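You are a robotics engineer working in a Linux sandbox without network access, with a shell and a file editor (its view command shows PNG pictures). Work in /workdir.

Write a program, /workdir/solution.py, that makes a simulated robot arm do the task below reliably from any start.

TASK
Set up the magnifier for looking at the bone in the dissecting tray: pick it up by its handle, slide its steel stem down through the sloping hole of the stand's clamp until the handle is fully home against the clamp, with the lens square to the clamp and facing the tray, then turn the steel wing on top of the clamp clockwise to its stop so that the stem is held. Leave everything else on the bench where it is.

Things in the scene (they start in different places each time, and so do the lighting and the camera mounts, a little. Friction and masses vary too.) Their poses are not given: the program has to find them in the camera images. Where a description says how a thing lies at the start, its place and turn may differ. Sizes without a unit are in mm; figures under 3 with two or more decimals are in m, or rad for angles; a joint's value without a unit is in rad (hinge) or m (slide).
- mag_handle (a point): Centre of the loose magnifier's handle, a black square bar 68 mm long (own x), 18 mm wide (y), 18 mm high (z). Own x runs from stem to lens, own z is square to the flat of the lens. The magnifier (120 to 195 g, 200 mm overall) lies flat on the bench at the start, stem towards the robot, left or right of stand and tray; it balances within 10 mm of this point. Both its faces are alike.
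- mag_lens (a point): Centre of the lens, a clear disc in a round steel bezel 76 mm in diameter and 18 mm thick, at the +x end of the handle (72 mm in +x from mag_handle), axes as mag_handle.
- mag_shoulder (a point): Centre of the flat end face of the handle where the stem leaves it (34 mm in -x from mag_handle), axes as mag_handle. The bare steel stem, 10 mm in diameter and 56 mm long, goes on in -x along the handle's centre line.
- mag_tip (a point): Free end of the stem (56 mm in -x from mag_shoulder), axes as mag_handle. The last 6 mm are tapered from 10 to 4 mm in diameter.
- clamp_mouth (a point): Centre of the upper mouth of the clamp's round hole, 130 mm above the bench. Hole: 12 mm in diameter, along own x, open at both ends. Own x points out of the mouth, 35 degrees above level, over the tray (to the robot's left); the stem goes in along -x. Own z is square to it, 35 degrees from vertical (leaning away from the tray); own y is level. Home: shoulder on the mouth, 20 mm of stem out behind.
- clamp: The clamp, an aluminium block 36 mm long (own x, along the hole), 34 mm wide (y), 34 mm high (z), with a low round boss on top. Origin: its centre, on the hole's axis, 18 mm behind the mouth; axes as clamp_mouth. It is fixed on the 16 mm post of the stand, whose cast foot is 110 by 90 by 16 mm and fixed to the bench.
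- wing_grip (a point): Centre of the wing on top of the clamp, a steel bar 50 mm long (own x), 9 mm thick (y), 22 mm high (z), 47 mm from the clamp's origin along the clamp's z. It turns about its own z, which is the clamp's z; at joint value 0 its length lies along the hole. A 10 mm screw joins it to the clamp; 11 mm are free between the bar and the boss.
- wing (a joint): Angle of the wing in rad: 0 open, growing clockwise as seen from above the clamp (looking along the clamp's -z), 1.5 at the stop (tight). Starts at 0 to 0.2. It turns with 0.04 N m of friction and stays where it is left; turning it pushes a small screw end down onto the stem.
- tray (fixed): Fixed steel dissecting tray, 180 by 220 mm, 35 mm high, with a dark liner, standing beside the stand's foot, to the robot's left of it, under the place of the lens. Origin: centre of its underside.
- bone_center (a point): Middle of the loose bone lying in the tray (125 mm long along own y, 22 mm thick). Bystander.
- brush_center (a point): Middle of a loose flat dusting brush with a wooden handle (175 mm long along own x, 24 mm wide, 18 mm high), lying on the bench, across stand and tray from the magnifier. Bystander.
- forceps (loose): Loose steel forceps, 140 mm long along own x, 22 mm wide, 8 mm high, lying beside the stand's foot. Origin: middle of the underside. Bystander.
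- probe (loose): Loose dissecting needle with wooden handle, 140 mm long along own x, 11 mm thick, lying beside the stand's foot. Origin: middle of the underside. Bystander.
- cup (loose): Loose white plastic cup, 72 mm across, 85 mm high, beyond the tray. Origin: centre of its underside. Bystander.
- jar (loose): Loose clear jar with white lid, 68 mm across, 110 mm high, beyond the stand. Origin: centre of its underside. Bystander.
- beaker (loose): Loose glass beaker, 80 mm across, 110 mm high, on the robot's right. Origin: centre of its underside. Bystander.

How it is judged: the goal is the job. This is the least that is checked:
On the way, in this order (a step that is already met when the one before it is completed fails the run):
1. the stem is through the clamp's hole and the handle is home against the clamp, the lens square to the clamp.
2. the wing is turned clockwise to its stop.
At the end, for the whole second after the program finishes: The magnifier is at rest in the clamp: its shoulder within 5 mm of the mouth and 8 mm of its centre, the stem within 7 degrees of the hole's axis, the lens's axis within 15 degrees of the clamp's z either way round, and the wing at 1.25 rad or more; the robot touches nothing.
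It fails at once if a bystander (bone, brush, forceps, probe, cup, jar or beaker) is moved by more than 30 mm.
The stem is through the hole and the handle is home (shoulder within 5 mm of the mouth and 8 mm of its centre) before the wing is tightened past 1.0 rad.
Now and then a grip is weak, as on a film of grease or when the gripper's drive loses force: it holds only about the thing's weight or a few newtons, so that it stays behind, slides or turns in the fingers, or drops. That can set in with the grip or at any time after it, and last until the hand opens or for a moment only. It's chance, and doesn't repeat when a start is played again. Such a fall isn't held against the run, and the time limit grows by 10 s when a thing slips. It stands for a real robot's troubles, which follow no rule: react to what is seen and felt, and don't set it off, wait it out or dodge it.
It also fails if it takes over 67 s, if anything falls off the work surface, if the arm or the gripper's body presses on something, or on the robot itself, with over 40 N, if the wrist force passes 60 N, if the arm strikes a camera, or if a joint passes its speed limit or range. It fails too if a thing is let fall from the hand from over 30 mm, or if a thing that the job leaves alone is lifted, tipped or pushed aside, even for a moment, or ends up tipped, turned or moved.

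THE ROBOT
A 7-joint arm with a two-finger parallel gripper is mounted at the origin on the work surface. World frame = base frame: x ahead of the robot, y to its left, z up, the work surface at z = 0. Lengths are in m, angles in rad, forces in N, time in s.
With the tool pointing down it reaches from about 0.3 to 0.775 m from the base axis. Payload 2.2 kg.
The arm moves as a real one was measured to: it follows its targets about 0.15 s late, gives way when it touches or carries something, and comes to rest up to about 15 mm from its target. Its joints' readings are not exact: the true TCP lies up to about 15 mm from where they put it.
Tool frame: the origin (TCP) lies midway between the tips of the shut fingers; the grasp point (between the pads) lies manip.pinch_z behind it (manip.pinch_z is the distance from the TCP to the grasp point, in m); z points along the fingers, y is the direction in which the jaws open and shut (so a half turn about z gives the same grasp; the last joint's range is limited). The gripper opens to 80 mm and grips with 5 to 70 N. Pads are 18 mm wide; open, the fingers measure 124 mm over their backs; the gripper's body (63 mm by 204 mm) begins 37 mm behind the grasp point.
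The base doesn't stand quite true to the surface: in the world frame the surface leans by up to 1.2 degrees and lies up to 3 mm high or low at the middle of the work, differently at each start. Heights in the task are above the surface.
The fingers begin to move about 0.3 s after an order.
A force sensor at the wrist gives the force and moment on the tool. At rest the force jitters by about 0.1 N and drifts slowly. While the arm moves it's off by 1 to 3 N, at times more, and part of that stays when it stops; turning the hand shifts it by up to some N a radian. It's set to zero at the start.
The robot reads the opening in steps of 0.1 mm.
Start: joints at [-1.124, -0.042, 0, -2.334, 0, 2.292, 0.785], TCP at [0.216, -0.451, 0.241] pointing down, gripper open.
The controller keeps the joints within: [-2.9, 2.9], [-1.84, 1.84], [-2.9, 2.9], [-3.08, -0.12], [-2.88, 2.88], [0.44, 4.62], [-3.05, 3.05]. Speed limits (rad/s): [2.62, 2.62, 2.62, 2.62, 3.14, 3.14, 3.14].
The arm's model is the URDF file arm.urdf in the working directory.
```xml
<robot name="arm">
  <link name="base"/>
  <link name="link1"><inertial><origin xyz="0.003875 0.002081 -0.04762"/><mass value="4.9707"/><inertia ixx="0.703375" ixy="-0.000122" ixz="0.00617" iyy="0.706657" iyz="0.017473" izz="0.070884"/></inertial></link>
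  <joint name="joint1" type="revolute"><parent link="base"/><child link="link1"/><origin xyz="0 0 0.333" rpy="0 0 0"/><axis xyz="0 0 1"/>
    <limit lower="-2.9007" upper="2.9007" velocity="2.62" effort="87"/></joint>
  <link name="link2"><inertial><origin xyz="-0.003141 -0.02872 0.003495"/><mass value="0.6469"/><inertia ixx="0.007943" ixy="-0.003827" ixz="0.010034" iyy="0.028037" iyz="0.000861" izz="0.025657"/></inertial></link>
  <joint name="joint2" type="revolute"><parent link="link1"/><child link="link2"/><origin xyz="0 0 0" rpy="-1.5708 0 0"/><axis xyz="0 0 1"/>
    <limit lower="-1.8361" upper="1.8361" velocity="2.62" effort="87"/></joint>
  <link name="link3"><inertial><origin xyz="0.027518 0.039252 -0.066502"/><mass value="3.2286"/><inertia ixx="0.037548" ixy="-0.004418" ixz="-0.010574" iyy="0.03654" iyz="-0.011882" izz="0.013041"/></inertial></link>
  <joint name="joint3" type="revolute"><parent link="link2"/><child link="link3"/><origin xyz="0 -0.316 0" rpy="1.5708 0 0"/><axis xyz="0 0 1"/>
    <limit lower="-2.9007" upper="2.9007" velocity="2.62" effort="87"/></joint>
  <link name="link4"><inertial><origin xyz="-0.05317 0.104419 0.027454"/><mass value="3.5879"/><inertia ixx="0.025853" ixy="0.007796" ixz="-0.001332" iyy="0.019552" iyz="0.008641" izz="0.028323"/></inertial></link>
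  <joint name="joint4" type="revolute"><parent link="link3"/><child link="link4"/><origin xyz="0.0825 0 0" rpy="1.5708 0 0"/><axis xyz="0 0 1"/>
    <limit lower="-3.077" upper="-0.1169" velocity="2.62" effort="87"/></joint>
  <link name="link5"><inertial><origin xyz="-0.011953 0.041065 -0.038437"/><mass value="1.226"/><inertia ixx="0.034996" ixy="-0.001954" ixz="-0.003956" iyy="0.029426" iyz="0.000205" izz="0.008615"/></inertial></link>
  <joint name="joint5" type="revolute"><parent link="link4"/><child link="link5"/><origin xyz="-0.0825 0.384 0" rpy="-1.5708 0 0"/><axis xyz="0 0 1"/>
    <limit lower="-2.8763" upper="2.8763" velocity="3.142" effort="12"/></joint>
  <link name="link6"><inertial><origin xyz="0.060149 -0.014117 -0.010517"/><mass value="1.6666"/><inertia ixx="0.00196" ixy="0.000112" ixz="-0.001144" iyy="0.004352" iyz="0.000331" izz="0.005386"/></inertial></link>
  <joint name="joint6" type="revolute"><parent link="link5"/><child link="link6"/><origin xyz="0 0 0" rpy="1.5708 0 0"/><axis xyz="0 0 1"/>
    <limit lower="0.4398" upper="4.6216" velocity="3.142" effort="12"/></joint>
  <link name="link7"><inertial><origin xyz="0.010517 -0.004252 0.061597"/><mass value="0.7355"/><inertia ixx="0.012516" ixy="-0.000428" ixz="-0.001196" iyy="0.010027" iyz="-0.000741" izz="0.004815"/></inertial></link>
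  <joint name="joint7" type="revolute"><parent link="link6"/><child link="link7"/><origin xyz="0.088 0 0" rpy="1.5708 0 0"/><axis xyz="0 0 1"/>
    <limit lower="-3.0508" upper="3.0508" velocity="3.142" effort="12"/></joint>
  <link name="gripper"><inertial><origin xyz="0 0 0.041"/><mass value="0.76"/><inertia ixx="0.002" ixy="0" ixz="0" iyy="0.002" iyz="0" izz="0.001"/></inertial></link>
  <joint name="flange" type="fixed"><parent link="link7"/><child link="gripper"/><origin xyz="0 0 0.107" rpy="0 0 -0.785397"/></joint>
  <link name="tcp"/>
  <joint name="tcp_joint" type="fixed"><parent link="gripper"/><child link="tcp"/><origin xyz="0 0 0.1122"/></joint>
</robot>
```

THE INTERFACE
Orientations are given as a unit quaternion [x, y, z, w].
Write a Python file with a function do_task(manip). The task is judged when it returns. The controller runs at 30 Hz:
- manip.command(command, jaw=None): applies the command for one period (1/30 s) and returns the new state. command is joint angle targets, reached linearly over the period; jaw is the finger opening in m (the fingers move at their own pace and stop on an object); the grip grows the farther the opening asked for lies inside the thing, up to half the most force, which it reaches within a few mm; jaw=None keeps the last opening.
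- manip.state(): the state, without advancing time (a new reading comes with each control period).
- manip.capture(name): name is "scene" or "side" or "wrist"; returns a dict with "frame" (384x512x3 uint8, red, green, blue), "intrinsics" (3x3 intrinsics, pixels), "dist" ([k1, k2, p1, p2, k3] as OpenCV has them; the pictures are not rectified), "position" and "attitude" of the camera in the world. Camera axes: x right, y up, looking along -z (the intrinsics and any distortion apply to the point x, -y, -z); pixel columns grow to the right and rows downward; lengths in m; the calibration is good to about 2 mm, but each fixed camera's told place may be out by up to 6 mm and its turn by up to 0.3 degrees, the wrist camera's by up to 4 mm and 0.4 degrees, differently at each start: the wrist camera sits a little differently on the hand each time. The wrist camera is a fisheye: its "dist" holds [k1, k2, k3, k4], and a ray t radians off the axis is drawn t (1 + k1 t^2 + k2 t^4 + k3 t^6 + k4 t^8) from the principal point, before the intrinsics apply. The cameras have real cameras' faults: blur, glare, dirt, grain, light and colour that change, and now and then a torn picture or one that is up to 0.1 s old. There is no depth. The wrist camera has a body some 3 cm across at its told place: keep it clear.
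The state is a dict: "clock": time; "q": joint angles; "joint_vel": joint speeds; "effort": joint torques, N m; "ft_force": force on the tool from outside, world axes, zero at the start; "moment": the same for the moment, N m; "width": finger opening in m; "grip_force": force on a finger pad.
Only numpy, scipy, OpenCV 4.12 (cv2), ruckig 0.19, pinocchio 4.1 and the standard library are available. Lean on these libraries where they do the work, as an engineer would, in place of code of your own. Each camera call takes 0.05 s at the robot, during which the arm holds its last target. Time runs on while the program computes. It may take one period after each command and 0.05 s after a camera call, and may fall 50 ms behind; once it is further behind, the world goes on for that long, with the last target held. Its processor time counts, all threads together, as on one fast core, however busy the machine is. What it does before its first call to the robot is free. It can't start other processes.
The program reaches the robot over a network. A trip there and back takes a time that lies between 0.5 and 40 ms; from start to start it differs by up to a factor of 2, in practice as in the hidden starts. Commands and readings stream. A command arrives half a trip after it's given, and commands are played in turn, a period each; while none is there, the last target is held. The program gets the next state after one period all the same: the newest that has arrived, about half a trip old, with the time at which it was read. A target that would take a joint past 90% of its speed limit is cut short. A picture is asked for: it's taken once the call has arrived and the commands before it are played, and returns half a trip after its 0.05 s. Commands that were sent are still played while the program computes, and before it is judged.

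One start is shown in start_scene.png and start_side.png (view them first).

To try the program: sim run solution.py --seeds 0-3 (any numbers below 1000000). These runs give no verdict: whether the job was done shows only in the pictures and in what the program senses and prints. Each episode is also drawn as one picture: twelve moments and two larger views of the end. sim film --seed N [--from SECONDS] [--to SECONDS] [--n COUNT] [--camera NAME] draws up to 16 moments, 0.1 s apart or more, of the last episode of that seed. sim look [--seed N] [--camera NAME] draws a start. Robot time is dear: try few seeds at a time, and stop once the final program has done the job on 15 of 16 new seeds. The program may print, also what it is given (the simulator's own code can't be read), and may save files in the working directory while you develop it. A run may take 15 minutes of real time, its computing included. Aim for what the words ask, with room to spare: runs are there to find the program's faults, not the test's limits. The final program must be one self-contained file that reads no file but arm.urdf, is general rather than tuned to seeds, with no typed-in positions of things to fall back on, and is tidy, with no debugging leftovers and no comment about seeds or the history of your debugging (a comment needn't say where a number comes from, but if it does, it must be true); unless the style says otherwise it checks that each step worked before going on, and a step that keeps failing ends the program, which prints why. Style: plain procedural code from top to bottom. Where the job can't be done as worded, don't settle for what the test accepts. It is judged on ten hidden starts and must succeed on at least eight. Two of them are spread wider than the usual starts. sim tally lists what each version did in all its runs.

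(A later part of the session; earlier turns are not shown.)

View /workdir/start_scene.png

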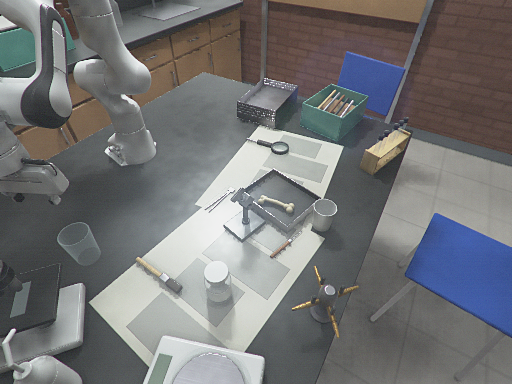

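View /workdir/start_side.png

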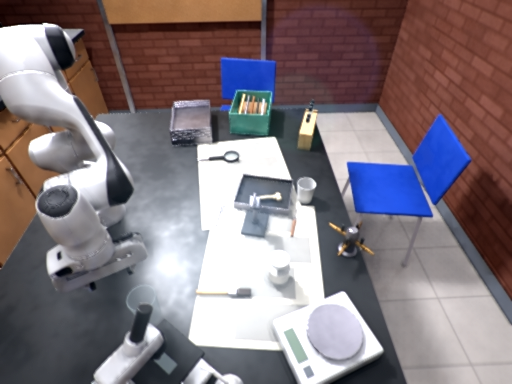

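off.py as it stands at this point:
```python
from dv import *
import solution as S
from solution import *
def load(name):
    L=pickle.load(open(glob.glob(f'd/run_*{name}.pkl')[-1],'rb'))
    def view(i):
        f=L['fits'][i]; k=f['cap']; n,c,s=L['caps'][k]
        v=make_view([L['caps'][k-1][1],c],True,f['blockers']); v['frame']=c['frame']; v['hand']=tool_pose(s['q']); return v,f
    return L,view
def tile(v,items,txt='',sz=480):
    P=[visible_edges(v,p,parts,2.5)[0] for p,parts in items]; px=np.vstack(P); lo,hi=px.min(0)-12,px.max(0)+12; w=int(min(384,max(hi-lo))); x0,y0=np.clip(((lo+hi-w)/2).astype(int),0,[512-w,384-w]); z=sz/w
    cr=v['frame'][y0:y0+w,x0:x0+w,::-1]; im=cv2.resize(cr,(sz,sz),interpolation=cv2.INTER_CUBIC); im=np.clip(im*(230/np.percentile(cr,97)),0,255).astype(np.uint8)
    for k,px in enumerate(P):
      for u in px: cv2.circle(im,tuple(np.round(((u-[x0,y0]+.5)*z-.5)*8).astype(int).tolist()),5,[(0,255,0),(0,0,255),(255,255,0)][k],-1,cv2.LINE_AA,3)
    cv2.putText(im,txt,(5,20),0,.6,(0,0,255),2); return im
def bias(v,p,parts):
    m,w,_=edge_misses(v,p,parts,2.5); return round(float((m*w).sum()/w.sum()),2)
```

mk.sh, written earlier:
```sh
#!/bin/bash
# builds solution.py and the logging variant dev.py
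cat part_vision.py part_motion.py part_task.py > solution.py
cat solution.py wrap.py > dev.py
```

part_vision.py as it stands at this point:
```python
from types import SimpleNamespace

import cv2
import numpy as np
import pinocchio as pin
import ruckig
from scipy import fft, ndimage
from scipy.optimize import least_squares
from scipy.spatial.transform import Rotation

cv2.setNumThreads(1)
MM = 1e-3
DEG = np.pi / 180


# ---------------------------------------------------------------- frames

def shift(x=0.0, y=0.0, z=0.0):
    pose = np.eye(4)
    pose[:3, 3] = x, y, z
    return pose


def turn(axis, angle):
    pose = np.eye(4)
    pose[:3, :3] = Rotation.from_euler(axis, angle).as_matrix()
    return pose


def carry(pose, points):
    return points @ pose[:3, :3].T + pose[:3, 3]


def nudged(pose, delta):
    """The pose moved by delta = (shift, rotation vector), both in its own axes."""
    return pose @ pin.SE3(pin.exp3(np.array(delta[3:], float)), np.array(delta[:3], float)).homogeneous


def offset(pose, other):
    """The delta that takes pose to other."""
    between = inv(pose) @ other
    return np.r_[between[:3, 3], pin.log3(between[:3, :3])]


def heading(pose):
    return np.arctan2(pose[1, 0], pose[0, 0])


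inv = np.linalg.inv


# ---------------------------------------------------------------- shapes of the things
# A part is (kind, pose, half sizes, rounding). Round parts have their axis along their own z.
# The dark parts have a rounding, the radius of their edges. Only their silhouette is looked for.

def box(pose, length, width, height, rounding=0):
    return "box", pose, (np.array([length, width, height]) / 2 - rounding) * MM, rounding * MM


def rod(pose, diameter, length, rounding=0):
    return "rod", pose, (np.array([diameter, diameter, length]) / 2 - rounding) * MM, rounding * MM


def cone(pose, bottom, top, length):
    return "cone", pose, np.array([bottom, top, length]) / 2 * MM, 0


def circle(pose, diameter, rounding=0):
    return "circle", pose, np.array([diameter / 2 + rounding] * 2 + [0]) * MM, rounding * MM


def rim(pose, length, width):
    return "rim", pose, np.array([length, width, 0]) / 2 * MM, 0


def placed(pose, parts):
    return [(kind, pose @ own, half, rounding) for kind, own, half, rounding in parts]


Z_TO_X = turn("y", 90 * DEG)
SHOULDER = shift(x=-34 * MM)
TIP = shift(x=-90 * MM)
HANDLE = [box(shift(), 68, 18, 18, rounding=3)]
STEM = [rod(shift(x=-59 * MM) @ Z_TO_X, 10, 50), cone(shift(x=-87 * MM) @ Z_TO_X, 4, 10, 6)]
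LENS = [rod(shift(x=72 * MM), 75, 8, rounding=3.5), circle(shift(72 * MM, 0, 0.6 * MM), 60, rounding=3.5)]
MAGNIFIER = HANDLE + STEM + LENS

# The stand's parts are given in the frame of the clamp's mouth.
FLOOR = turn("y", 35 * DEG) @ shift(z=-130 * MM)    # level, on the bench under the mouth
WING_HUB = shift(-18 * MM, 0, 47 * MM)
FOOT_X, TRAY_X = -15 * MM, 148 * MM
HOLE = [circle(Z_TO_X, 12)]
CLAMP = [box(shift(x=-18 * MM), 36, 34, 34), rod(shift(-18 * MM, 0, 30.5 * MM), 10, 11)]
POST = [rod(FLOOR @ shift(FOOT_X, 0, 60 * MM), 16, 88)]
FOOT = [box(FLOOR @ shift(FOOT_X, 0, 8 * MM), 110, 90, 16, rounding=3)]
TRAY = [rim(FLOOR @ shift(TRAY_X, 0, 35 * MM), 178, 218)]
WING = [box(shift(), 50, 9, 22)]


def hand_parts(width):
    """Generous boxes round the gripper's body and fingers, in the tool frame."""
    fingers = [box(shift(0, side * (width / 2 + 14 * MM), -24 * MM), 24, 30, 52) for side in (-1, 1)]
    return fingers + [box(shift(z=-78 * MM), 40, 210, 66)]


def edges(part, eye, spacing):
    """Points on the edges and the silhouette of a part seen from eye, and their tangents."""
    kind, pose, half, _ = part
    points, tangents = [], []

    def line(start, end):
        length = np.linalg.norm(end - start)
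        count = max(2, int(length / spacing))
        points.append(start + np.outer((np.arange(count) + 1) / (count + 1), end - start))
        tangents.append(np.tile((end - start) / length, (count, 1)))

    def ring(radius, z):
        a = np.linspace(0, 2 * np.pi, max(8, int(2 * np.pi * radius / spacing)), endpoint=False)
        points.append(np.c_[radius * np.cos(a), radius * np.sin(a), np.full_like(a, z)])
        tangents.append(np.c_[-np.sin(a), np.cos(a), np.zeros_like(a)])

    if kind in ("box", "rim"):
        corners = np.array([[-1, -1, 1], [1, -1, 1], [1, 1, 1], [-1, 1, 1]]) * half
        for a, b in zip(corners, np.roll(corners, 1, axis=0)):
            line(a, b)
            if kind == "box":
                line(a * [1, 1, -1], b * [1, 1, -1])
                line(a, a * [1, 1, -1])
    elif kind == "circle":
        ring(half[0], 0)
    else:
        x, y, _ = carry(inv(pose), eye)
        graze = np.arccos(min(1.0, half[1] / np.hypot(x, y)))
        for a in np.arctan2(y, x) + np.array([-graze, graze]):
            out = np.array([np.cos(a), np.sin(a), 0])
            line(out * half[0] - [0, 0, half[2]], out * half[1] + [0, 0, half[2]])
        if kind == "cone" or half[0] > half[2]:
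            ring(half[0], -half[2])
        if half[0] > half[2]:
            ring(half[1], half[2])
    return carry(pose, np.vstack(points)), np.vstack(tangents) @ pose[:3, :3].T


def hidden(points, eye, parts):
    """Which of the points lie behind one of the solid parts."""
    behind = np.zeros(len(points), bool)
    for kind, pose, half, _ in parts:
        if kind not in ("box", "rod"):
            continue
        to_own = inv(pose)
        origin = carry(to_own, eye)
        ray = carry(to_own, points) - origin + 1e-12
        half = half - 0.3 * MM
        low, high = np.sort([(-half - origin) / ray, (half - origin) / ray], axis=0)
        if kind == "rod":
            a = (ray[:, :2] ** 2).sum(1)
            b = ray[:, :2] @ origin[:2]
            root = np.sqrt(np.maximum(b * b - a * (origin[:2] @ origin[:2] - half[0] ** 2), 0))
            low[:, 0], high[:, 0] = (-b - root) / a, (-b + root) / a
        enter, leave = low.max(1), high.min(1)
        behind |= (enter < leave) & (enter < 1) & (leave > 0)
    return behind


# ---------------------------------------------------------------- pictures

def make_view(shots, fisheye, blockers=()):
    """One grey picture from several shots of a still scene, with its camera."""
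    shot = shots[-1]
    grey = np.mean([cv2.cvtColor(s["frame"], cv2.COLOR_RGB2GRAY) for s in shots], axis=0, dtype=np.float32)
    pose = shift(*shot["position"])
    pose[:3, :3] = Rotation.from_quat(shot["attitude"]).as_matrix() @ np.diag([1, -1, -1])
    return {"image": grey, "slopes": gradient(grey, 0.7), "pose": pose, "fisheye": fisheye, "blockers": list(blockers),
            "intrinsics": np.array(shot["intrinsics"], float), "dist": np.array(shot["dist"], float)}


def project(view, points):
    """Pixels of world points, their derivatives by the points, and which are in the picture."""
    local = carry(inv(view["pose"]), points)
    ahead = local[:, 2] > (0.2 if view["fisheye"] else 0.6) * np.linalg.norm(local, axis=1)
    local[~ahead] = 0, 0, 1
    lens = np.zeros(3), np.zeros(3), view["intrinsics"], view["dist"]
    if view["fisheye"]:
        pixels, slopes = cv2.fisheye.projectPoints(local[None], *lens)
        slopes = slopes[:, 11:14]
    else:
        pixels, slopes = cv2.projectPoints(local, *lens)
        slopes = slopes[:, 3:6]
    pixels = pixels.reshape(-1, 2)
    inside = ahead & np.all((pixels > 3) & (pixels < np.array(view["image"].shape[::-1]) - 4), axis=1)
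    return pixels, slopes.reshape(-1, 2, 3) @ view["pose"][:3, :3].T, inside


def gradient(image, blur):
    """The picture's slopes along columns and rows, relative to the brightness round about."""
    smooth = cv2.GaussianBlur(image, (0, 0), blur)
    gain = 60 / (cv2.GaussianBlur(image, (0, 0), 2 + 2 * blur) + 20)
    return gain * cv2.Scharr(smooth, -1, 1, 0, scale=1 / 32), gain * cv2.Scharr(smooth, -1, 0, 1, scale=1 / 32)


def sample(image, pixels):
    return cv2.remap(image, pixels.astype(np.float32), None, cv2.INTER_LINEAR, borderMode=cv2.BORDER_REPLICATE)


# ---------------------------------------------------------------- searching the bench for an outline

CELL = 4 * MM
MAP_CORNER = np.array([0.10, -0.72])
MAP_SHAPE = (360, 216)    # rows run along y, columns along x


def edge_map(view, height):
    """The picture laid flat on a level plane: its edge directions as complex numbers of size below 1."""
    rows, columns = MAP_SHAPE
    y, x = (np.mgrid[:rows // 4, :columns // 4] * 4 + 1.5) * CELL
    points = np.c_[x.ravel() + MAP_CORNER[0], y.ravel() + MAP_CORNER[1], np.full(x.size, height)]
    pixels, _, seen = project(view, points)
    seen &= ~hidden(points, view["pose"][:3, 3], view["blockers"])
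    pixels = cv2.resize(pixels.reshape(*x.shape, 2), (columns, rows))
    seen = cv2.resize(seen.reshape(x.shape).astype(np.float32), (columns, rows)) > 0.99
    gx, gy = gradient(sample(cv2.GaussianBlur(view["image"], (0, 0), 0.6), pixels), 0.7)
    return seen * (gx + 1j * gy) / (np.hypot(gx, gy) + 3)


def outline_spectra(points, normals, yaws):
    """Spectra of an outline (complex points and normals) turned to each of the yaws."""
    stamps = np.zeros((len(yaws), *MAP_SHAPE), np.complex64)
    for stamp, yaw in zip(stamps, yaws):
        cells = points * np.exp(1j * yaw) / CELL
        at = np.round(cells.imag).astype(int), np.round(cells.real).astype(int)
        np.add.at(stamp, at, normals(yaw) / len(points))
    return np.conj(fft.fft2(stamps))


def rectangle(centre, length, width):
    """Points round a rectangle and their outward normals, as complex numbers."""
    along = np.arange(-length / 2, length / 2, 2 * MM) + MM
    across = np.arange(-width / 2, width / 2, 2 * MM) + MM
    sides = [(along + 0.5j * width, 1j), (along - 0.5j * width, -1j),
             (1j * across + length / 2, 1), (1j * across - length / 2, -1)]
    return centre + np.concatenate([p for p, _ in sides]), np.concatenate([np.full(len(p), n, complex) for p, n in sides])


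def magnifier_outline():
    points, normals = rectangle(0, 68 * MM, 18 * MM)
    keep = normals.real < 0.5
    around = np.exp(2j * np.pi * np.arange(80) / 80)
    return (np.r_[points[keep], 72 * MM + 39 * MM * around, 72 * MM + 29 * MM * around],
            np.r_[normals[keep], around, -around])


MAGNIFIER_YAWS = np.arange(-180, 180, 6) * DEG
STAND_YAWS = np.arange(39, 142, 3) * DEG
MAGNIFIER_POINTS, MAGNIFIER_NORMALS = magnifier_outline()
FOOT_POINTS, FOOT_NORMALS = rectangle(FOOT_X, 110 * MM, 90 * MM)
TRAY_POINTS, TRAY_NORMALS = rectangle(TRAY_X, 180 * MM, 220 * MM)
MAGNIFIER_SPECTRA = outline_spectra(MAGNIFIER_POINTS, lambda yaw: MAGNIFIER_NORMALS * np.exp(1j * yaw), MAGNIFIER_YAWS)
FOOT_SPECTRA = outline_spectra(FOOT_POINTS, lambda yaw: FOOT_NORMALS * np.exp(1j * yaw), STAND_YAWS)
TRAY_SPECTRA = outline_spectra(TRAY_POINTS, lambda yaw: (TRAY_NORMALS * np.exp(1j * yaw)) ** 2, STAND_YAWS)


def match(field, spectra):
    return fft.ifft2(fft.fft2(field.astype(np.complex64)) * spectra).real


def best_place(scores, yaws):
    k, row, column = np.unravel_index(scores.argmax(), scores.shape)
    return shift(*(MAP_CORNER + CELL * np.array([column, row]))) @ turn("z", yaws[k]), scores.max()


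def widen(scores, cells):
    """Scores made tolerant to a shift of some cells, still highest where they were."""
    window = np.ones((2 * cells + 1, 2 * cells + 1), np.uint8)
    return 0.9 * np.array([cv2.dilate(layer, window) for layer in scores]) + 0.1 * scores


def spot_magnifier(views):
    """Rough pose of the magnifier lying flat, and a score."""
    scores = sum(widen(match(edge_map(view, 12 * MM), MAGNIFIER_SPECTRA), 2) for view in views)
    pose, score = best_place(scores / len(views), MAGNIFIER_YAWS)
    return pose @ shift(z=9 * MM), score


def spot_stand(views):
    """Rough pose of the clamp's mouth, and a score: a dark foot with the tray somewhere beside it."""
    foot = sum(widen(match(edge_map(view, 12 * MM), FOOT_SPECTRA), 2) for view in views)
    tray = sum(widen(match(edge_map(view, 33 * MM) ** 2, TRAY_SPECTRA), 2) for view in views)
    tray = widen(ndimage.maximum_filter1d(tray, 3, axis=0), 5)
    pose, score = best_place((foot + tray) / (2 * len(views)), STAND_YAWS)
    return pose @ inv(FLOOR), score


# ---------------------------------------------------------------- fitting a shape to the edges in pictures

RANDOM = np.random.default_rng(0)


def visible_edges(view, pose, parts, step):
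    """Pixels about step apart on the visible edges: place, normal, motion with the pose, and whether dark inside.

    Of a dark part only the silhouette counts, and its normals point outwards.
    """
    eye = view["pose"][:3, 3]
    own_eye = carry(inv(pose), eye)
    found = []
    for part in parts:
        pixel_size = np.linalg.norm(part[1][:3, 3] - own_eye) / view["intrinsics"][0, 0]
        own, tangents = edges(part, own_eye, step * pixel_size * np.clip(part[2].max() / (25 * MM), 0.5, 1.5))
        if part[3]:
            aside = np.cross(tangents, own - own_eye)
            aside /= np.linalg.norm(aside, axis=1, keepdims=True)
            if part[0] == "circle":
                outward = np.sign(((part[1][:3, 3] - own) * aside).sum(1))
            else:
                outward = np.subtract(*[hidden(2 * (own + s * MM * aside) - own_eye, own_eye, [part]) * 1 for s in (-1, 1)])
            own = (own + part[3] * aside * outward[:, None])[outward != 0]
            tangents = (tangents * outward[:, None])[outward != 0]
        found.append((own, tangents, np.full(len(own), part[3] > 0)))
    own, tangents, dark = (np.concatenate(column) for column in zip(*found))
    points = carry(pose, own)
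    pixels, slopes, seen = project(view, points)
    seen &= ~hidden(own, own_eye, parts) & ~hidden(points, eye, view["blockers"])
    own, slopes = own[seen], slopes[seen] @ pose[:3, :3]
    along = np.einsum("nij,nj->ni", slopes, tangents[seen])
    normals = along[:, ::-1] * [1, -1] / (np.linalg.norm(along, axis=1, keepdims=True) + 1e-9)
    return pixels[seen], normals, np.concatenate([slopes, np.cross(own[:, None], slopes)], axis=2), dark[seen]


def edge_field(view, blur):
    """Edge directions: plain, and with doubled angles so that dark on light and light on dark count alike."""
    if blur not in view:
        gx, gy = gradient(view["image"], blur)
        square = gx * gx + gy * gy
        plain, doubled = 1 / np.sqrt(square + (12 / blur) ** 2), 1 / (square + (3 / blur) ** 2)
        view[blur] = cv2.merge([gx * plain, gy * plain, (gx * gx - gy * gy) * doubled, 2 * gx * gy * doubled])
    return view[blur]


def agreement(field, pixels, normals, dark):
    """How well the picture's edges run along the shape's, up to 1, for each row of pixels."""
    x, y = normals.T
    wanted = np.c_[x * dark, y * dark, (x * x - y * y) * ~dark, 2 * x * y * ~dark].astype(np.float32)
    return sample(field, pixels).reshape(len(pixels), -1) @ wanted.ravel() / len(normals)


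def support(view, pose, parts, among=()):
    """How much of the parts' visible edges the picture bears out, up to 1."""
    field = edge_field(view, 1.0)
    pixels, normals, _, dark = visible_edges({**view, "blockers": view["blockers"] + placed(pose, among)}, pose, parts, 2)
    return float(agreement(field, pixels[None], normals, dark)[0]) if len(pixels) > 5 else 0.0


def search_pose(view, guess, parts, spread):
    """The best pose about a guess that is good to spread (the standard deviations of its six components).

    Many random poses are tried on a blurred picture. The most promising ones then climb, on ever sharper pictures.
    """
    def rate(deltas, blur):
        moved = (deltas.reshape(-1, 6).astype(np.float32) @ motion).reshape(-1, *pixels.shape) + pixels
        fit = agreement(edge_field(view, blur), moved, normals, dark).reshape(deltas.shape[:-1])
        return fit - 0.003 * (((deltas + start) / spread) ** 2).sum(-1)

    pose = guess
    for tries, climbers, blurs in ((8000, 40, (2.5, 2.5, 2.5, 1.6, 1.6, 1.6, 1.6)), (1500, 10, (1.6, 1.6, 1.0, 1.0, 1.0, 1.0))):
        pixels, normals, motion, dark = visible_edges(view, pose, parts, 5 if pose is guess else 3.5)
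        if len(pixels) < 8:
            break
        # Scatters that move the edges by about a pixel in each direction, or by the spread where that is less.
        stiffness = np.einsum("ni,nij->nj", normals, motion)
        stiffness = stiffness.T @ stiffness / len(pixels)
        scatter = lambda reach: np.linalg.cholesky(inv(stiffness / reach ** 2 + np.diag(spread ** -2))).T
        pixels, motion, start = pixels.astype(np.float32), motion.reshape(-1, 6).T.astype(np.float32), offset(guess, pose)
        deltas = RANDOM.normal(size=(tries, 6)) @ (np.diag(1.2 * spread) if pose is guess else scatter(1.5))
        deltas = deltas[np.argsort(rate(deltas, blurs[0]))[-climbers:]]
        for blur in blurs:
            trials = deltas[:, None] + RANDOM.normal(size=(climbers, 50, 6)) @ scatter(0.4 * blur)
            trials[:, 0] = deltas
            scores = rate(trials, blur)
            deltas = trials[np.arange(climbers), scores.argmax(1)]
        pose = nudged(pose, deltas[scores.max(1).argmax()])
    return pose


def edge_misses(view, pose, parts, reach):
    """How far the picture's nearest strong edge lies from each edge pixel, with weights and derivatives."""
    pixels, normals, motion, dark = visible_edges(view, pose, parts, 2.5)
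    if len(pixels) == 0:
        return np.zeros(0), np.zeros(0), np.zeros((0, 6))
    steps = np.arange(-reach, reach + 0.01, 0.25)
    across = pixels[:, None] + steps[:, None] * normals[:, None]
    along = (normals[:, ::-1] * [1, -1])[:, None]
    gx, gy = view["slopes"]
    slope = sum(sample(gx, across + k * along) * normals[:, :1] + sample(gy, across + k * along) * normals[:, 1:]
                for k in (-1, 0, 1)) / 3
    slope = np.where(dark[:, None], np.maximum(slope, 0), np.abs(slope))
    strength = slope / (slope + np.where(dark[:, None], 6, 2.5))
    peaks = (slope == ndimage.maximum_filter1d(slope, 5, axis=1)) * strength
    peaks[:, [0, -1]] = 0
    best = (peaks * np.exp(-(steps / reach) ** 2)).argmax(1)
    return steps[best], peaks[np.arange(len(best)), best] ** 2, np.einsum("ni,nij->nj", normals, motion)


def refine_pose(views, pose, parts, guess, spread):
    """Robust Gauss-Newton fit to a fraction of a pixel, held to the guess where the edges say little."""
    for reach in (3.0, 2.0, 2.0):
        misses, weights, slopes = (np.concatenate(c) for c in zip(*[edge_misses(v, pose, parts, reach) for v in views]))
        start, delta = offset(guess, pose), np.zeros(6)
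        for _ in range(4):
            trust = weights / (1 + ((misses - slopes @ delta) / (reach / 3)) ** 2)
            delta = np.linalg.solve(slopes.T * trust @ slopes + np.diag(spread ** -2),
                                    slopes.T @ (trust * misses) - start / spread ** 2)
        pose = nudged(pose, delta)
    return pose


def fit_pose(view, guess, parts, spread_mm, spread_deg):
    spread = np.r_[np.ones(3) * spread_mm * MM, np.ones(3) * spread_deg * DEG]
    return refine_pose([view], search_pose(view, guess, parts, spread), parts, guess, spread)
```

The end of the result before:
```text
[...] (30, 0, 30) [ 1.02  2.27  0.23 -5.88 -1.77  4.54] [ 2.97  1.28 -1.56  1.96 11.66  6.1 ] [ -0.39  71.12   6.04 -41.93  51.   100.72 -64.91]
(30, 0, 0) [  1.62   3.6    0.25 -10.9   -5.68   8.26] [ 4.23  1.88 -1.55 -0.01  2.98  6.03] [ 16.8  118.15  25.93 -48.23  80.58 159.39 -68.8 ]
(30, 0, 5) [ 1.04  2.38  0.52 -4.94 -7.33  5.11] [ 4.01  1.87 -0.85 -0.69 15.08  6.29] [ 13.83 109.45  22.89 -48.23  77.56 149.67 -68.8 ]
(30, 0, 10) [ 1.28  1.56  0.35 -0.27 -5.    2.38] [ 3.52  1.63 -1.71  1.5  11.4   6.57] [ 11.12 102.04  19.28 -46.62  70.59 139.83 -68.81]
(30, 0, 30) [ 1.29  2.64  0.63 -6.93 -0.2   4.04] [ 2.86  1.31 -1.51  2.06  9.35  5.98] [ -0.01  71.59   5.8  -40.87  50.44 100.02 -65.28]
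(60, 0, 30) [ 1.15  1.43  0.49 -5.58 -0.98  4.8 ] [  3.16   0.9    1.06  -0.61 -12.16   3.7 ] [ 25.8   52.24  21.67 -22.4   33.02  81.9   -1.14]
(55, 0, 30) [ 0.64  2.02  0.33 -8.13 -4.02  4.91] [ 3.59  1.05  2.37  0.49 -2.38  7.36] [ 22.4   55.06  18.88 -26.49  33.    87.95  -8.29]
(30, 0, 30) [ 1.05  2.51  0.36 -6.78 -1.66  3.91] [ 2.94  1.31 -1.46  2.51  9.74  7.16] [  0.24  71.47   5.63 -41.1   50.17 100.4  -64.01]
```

```bash
cd /workdir; sed -i 's/-15 \* MM, 148 \* MM/-20 * MM, 150 * MM/; s/^CLAMP = \[box(shift(x=-18 \* MM), 36, 34, 34), .*/CLAMP = [box(shift(x=-18 * MM), 35.4, 33.4, 33.4)]/; s/^WING = .*/WING = [box(shift(), 48, 7.5, 20.5)]/; s/76, 14, rounding=5/75, 8, rounding=3.5/' part_vision.py; ./mk.sh
cat > t7.py <<'EOF'
from off import *
ims=[]
WG=placed(WING_HUB @ turn("z", -0.1), WING)
for name in ['9947','6939','7661','8006']:
    L,view=load(name)
    v,f=view(4); A=fit_pose(v,f['guess'],STAND+WG,12,[1.2,1.2,3])
    tr=fit_pose(v,A,TRAY,[5,5,4],[.5,.5,2])
    print(name,'A',offset(f['guess'],A)*1e3,[round(support(v,A,p,STAND),2) for p in (CLAMP,HOLE,FOOT,WG)],bias(v,A,FOOT),'tray',offset(A@FLOOR,tr@FLOOR)*1e3); ims.append(tile(v,[(A,STAND+WG)],name))
    v,f=view(6); v['blockers']+=placed(A,WG); B=fit_pose(v,A,STAND,[3,5,2.5],.7); tr=fit_pose(v,B,TRAY,[5,5,4],[.5,.5,2]); print('   B',offset(A,B)*1e3,[round(support(v,B,p,STAND),2) for p in (CLAMP,HOLE,FOOT)],bias(v,B,FOOT),'tray',offset(B@FLOOR,tr@FLOOR)*1e3, 'vs run',offset(f['pose'],B)*1e3); ims.append(tile(v,[(B,STAND)],name))
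    if len(L['fits'])>8:
        v,f=view(8); MG=placed(inv(SHOULDER),HANDLE+LENS); W=fit_pose(v,B,STAND+WG,[7,7,4],1); m=fit_pose(v,W@inv(SHOULDER),HANDLE+LENS,[4,.5,.5],[2,2,2])
        print('   W',offset(B,W)*1e3,offset(W,m@SHOULDER)*1e3,[(round(support(v,m,p,MAGNIFIER),2),bias(v,m,p)) for p in (HANDLE,LENS[:1],LENS[1:])]); ims+=[tile(v,[(W,STAND+WG)]),tile(v,[(m,HANDLE+LENS)])]
    else: ims+=[ims[0]*0]*2
grid(ims,4,'m1.png')
EOF
OMP_NUM_THREADS=1 python3 t7.py
```

View /workdir/m1.png

```text
9947 A [  4.42  -3.05   2.43  -6.11  18.3  -16.6 ] [0.45, 0.59, 0.14, 0.56] -0.26 tray [ -3.59  -5.36  -3.49 -12.08   8.27  -3.05]
   B [  5.06   2.83   2.58 -17.22 -18.66  33.09] [0.48, 0.4, 0.24] 0.52 tray [ -5.99   0.42 -10.12   2.62  21.82 -21.63] vs run [  1.1   -0.29   1.75  -1.21  31.79 -18.22]
   W [ -7.25   6.51  -4.07  14.98  20.14 -23.89] [ -2.93  -0.53   1.88 -47.52  63.42  29.6 ] [(0.54, -0.83), (0.67, -0.1), (0.12, -0.89)]
6939 A [  5.23 -16.74  11.08 -11.42  17.78  34.41] [0.52, 0.04, 0.64, 0.59] 0.0 tray [ -0.52  -0.42  -8.85  11.63   7.13 -30.88]
   B [ -0.43   1.02   0.42   1.56 -18.05  -2.1 ] [0.49, 0.23, 0.46] -0.62 tray [ -2.07   3.23 -10.71  13.41  24.98 -29.6 ] vs run [  6.06  11.56   6.87 -19.49 -37.19  29.7 ]
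7661 A [  9.98  -7.82   1.69 -30.96 -13.67  11.36] [0.57, 0.01, 0.41, 0.51] -0.08 tray [ -5.31   2.01  -8.53  18.96   7.25 -37.04]
   B [ -0.66   1.85   0.67   5.85 -12.58   2.62] [0.33, 0.23, 0.47] -0.25 tray [ -6.26   4.44 -10.42  29.7   11.54 -45.28] vs run [ 1.27  0.    1.89 -2.56  4.44  3.54]
   W [-5.36  2.33 -4.83 18.18 20.57  0.28] [  0.28   0.22   1.69   4.2   52.55 -10.34] [(0.4, -0.37), (0.42, -0.35), (0.58, -0.09)]
8006 A [  5.   -14.73  14.95 -35.76  -1.56 -16.46] [0.41, 0.35, 0.62, 0.46] -0.11 tray [ 3.79  3.11 -8.23  2.07  9.54 -4.74]
   B [ 1.49  2.43  0.19  4.58 23.44  7.12] [0.51, 0.05, 0.44] -0.91 tray [ 4.25  5.98 -7.19  5.53  3.71 -7.74] vs run [  1.67   0.07   2.15  -5.18 -18.83   4.86]
   W [-10.27   2.88  -1.52  20.84  12.45 -10.17] [ -2.35  -0.51  -0.09 -13.65  -0.93  14.74] [(0.17, -0.9), (0.52, -0.21), (0.42, -0.95)]
```

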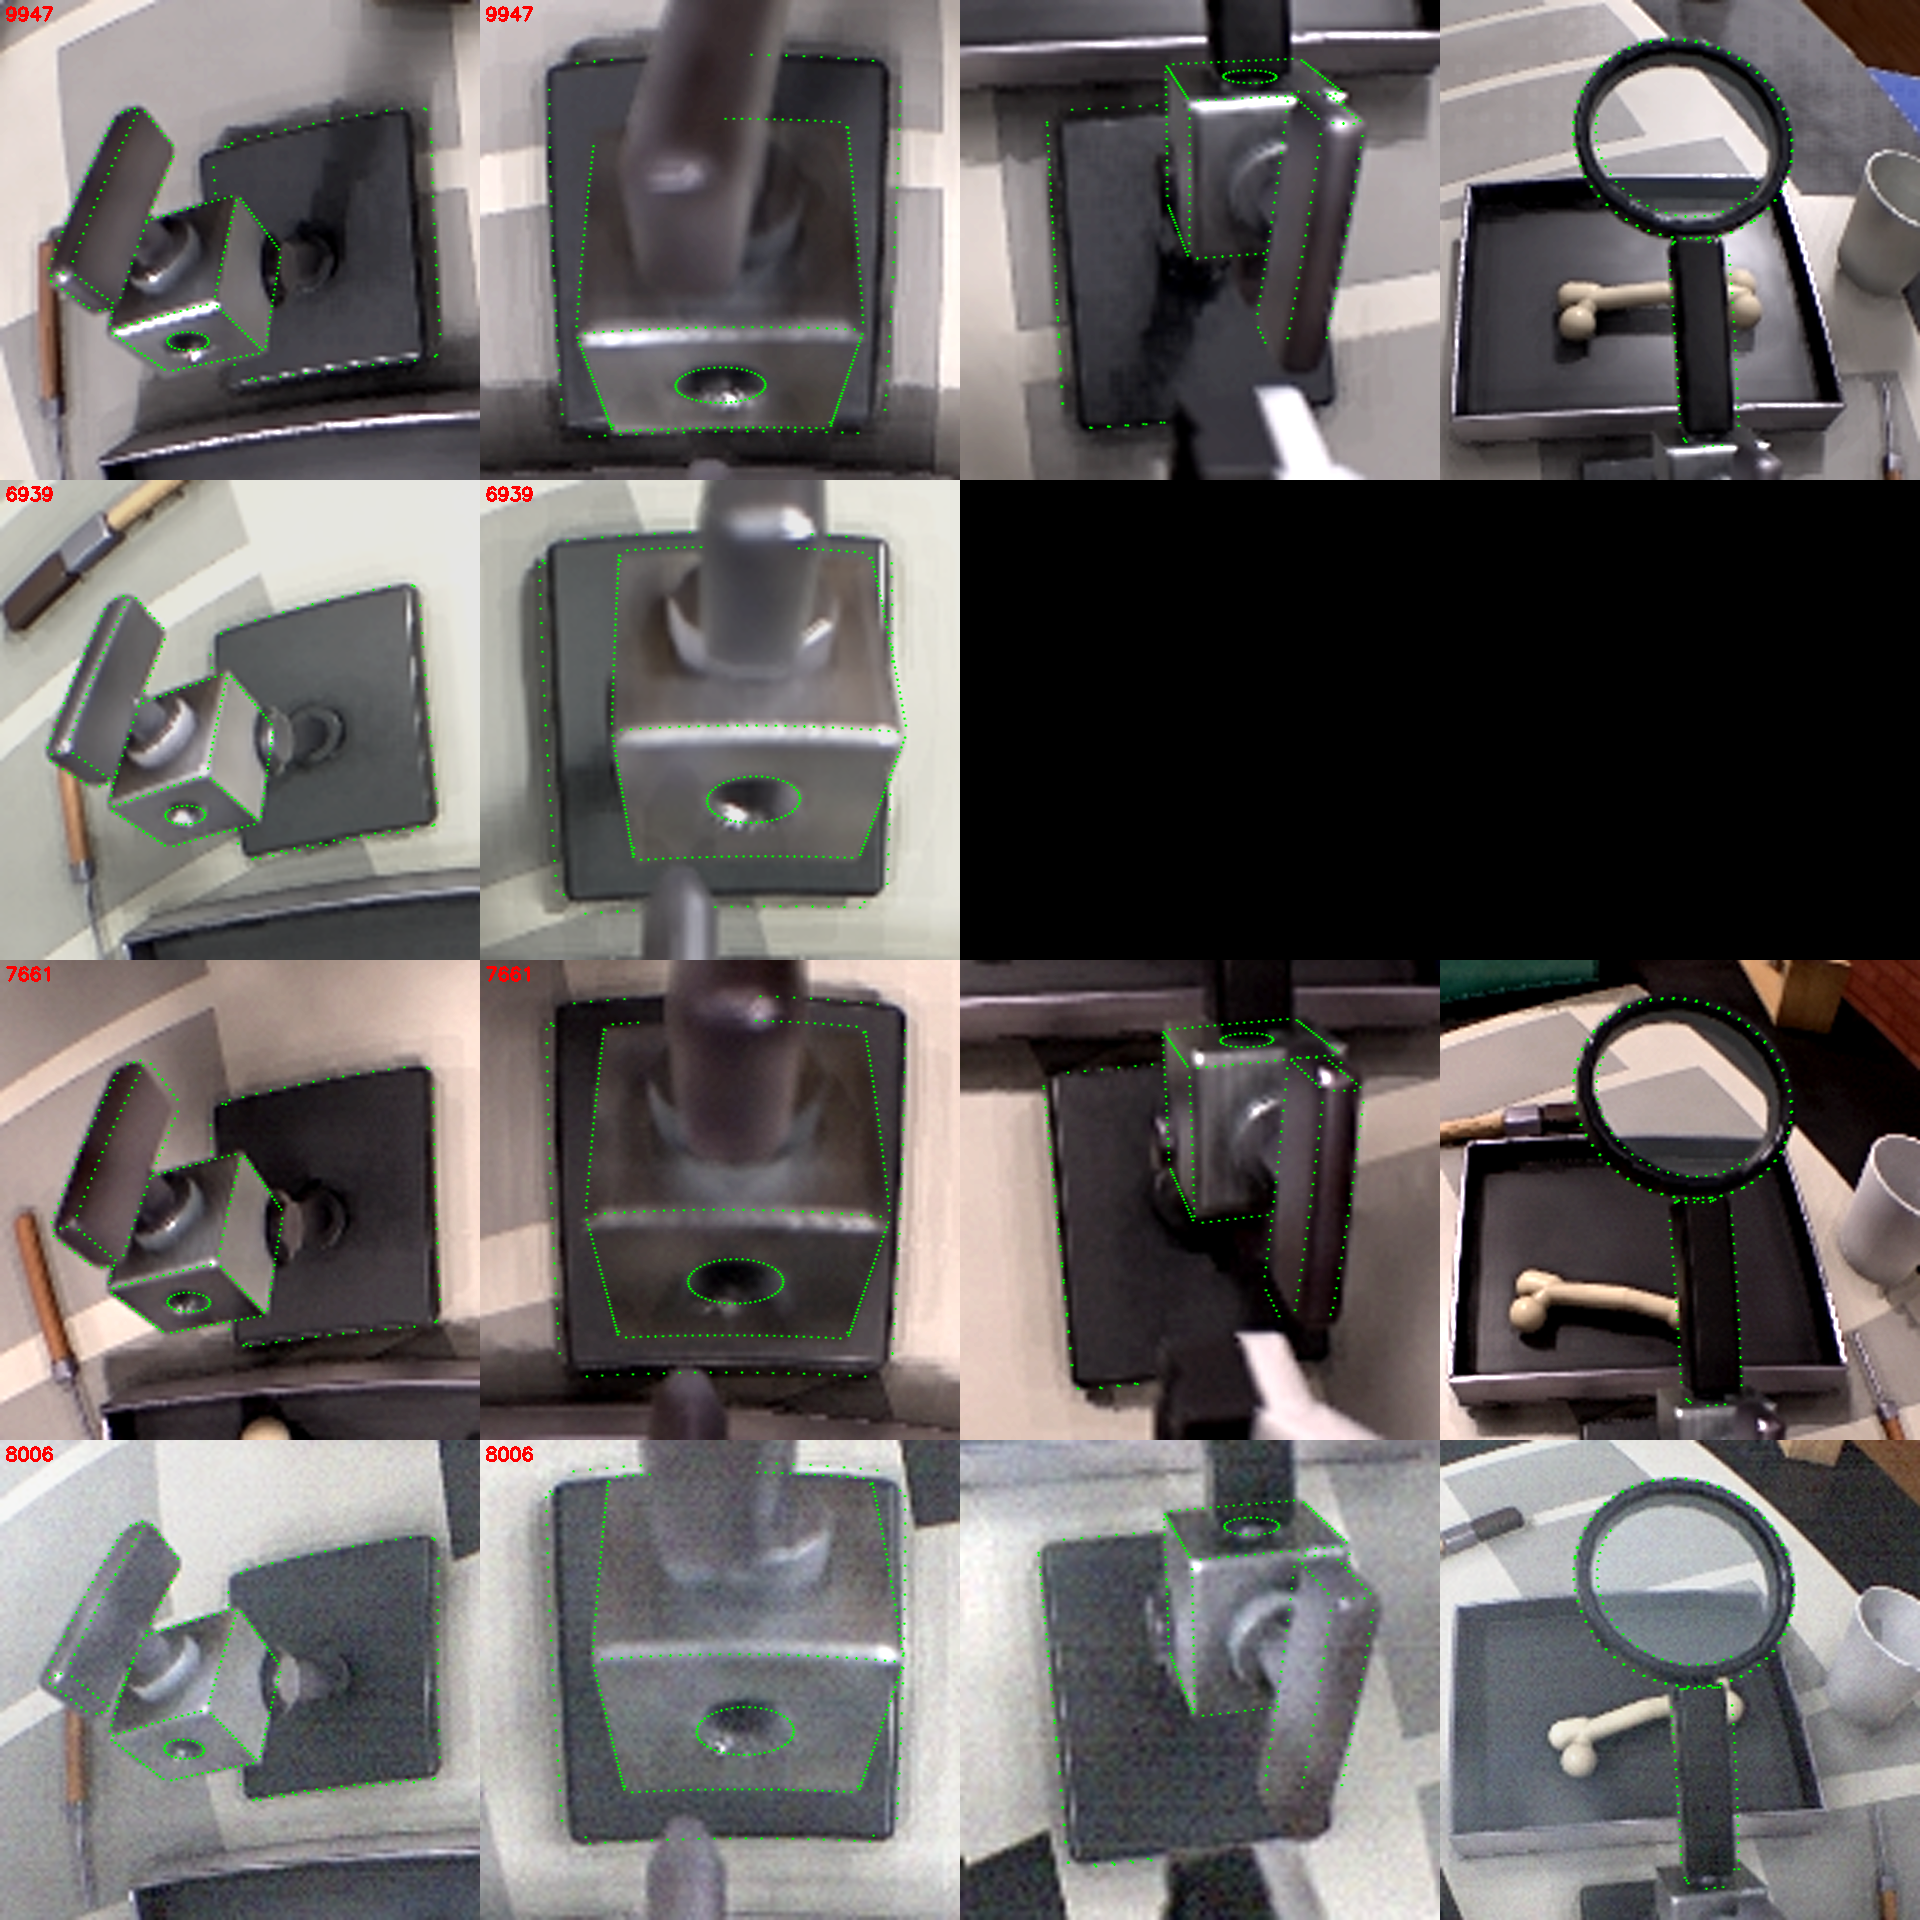

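```bash
cd /workdir; sed -i 's/35.4, 33.4, 33.4/35.8, 33.8, 33.8/' part_vision.py; ./mk.sh
cat > t8.py <<'EOF'
from off import *
ims=[]
c=lambda d,z=0,r=0:circle(shift(72*MM,0,z*MM),d,r)
V={'base':LENS,'o':[rod(shift(x=72*MM),75,8,3.5),c(63,2)],'oo':[c(75),c(63,2)],'ooo':[rod(shift(x=72*MM),75,8,3.5),c(75),c(63,2)]}
for name in ['9947','6939','7661','8006','5125']:
    L,view=load(name); v,f=view(0)
    for k,l in V.items():
        P=HANDLE+STEM+l
        R=[fit_pose(v,f['guess'],P,[12,12,10],[1.2,1.2,4]) for _ in range(2)]; M=R[0]
        print(name,k,[offset(f['pose'],M)*1e3 for M in R],round(support(v,M,P),2)); ims.append(tile(v,[(M,P)],name+k,400))
grid(ims,4,'m1.png')
EOF
OMP_NUM_THREADS=1 python3 t8.py
```

View /workdir/m1.png

```text
9947 base [array([ 3.26,  0.04,  7.78,  0.53, -0.07, -0.62]), array([ 2.97,  0.05,  7.8 , -0.51,  2.9 , -0.38])] 0.53
9947 o [array([ 2.83,  0.09,  8.62,  1.65, -3.42, -0.09]), array([2.88, 0.08, 8.05, 0.46, 2.02, 0.25])] 0.53
9947 oo [array([ 6.03, -0.05,  0.81, -1.22, -1.51, -0.1 ]), array([ 5.14,  0.01,  2.48,  1.47, -5.41,  1.36])] 0.56
9947 ooo [array([ 2.8 ,  0.11,  7.88, -3.03,  2.04,  0.69]), array([ 2.77,  0.07,  7.97, -3.88, -0.16, -0.13])] 0.53
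6939 base [array([-1.57, -0.22,  1.15, -2.15, -0.68, 11.81]), array([-1.56, -0.22,  1.72, -1.39, -0.14, 12.25])] 0.52
6939 o [array([ -1.51,  -0.2 ,   4.85,  -1.38, -13.58,  11.79]), array([ -1.52,  -0.21,   4.83,  -1.05, -13.33,  11.75])] 0.56
6939 oo [array([-0.63, -0.04,  3.41,  0.8 , -2.34, 16.11]), array([ 0.49,  0.04,  1.13,  3.96, -0.8 , 20.53])] 0.6
6939 ooo [array([ -1.78,  -0.21,   5.42,  -1.94, -20.5 ,  11.11]), array([ -3.24,  -0.2 ,   8.8 ,   0.3 , -10.18,  10.78])] 0.57
7661 base [array([ -1.56,  -0.13,   1.02,  -4.42, -19.68,   8.2 ]), array([ -1.53,  -0.14,   0.97,  -3.92, -20.17,   7.91])] 0.56
7661 o [array([ -1.7 ,  -0.16,   1.41,   0.02, -14.97,   7.07]), array([ -1.68,  -0.16,   1.37,  -0.24, -15.16,   6.88])] 0.62
7661 oo [array([  2.18,  -0.06, -10.51,   4.07,  20.59,   4.73]), array([  2.29,  -0.09, -10.65,   3.08,  21.06,   4.29])] 0.59
7661 ooo [array([ -1.74,  -0.19,   1.5 ,  -5.55, -25.53,   6.1 ]), array([ -1.78,  -0.19,   1.56,  -5.44, -24.31,   6.21])] 0.63
8006 base [array([-1.93, -0.01, -0.01, -6.15, -5.83, -1.07]), array([-1.9 , -0.02, -0.01, -6.17, -5.22, -1.02])] 0.49
8006 o [array([ -2.2 ,   0.2 ,   2.59,  -7.16, -15.33,   0.74]), array([ -2.21,   0.2 ,   2.69,  -7.24, -15.  ,   0.73])] 0.55
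8006 oo [array([ -2.25,   0.17,   2.62,  -6.42, -12.44,   0.26]), array([ -2.18,   0.17,   2.46,  -6.39, -12.59,   0.16])] 0.6
8006 ooo [array([ -2.18,   0.21,   2.79,  -4.06, -16.6 ,   0.73]), array([ -2.15,   0.2 ,   2.71,  -4.65, -16.83,   0.48])] 0.56
5125 base [array([-3.55,  0.04,  3.89, -3.05,  0.28,  5.98]), array([-3.38,  0.03,  3.38, -3.21,  0.38,  5.88])] 0.43
5125 o [array([-4.2 ,  0.11,  9.37,  6.71, -7.12,  4.84]), array([-4.21,  0.1 ,  9.37,  6.14, -6.46,  5.07])] 0.48
5125 oo [array([-4.03,  0.09,  8.83,  6.7 , -7.54,  4.83]), array([-1.23, -0.12, -2.48, -2.97, 12.09,  5.09])] 0.53
5125 ooo [array([ -4.47,   0.12,   9.97,   5.93, -11.48,   4.65]), array([ -4.5 ,   0.13,   9.98,   6.5 , -11.09,   4.55])] 0.49
```

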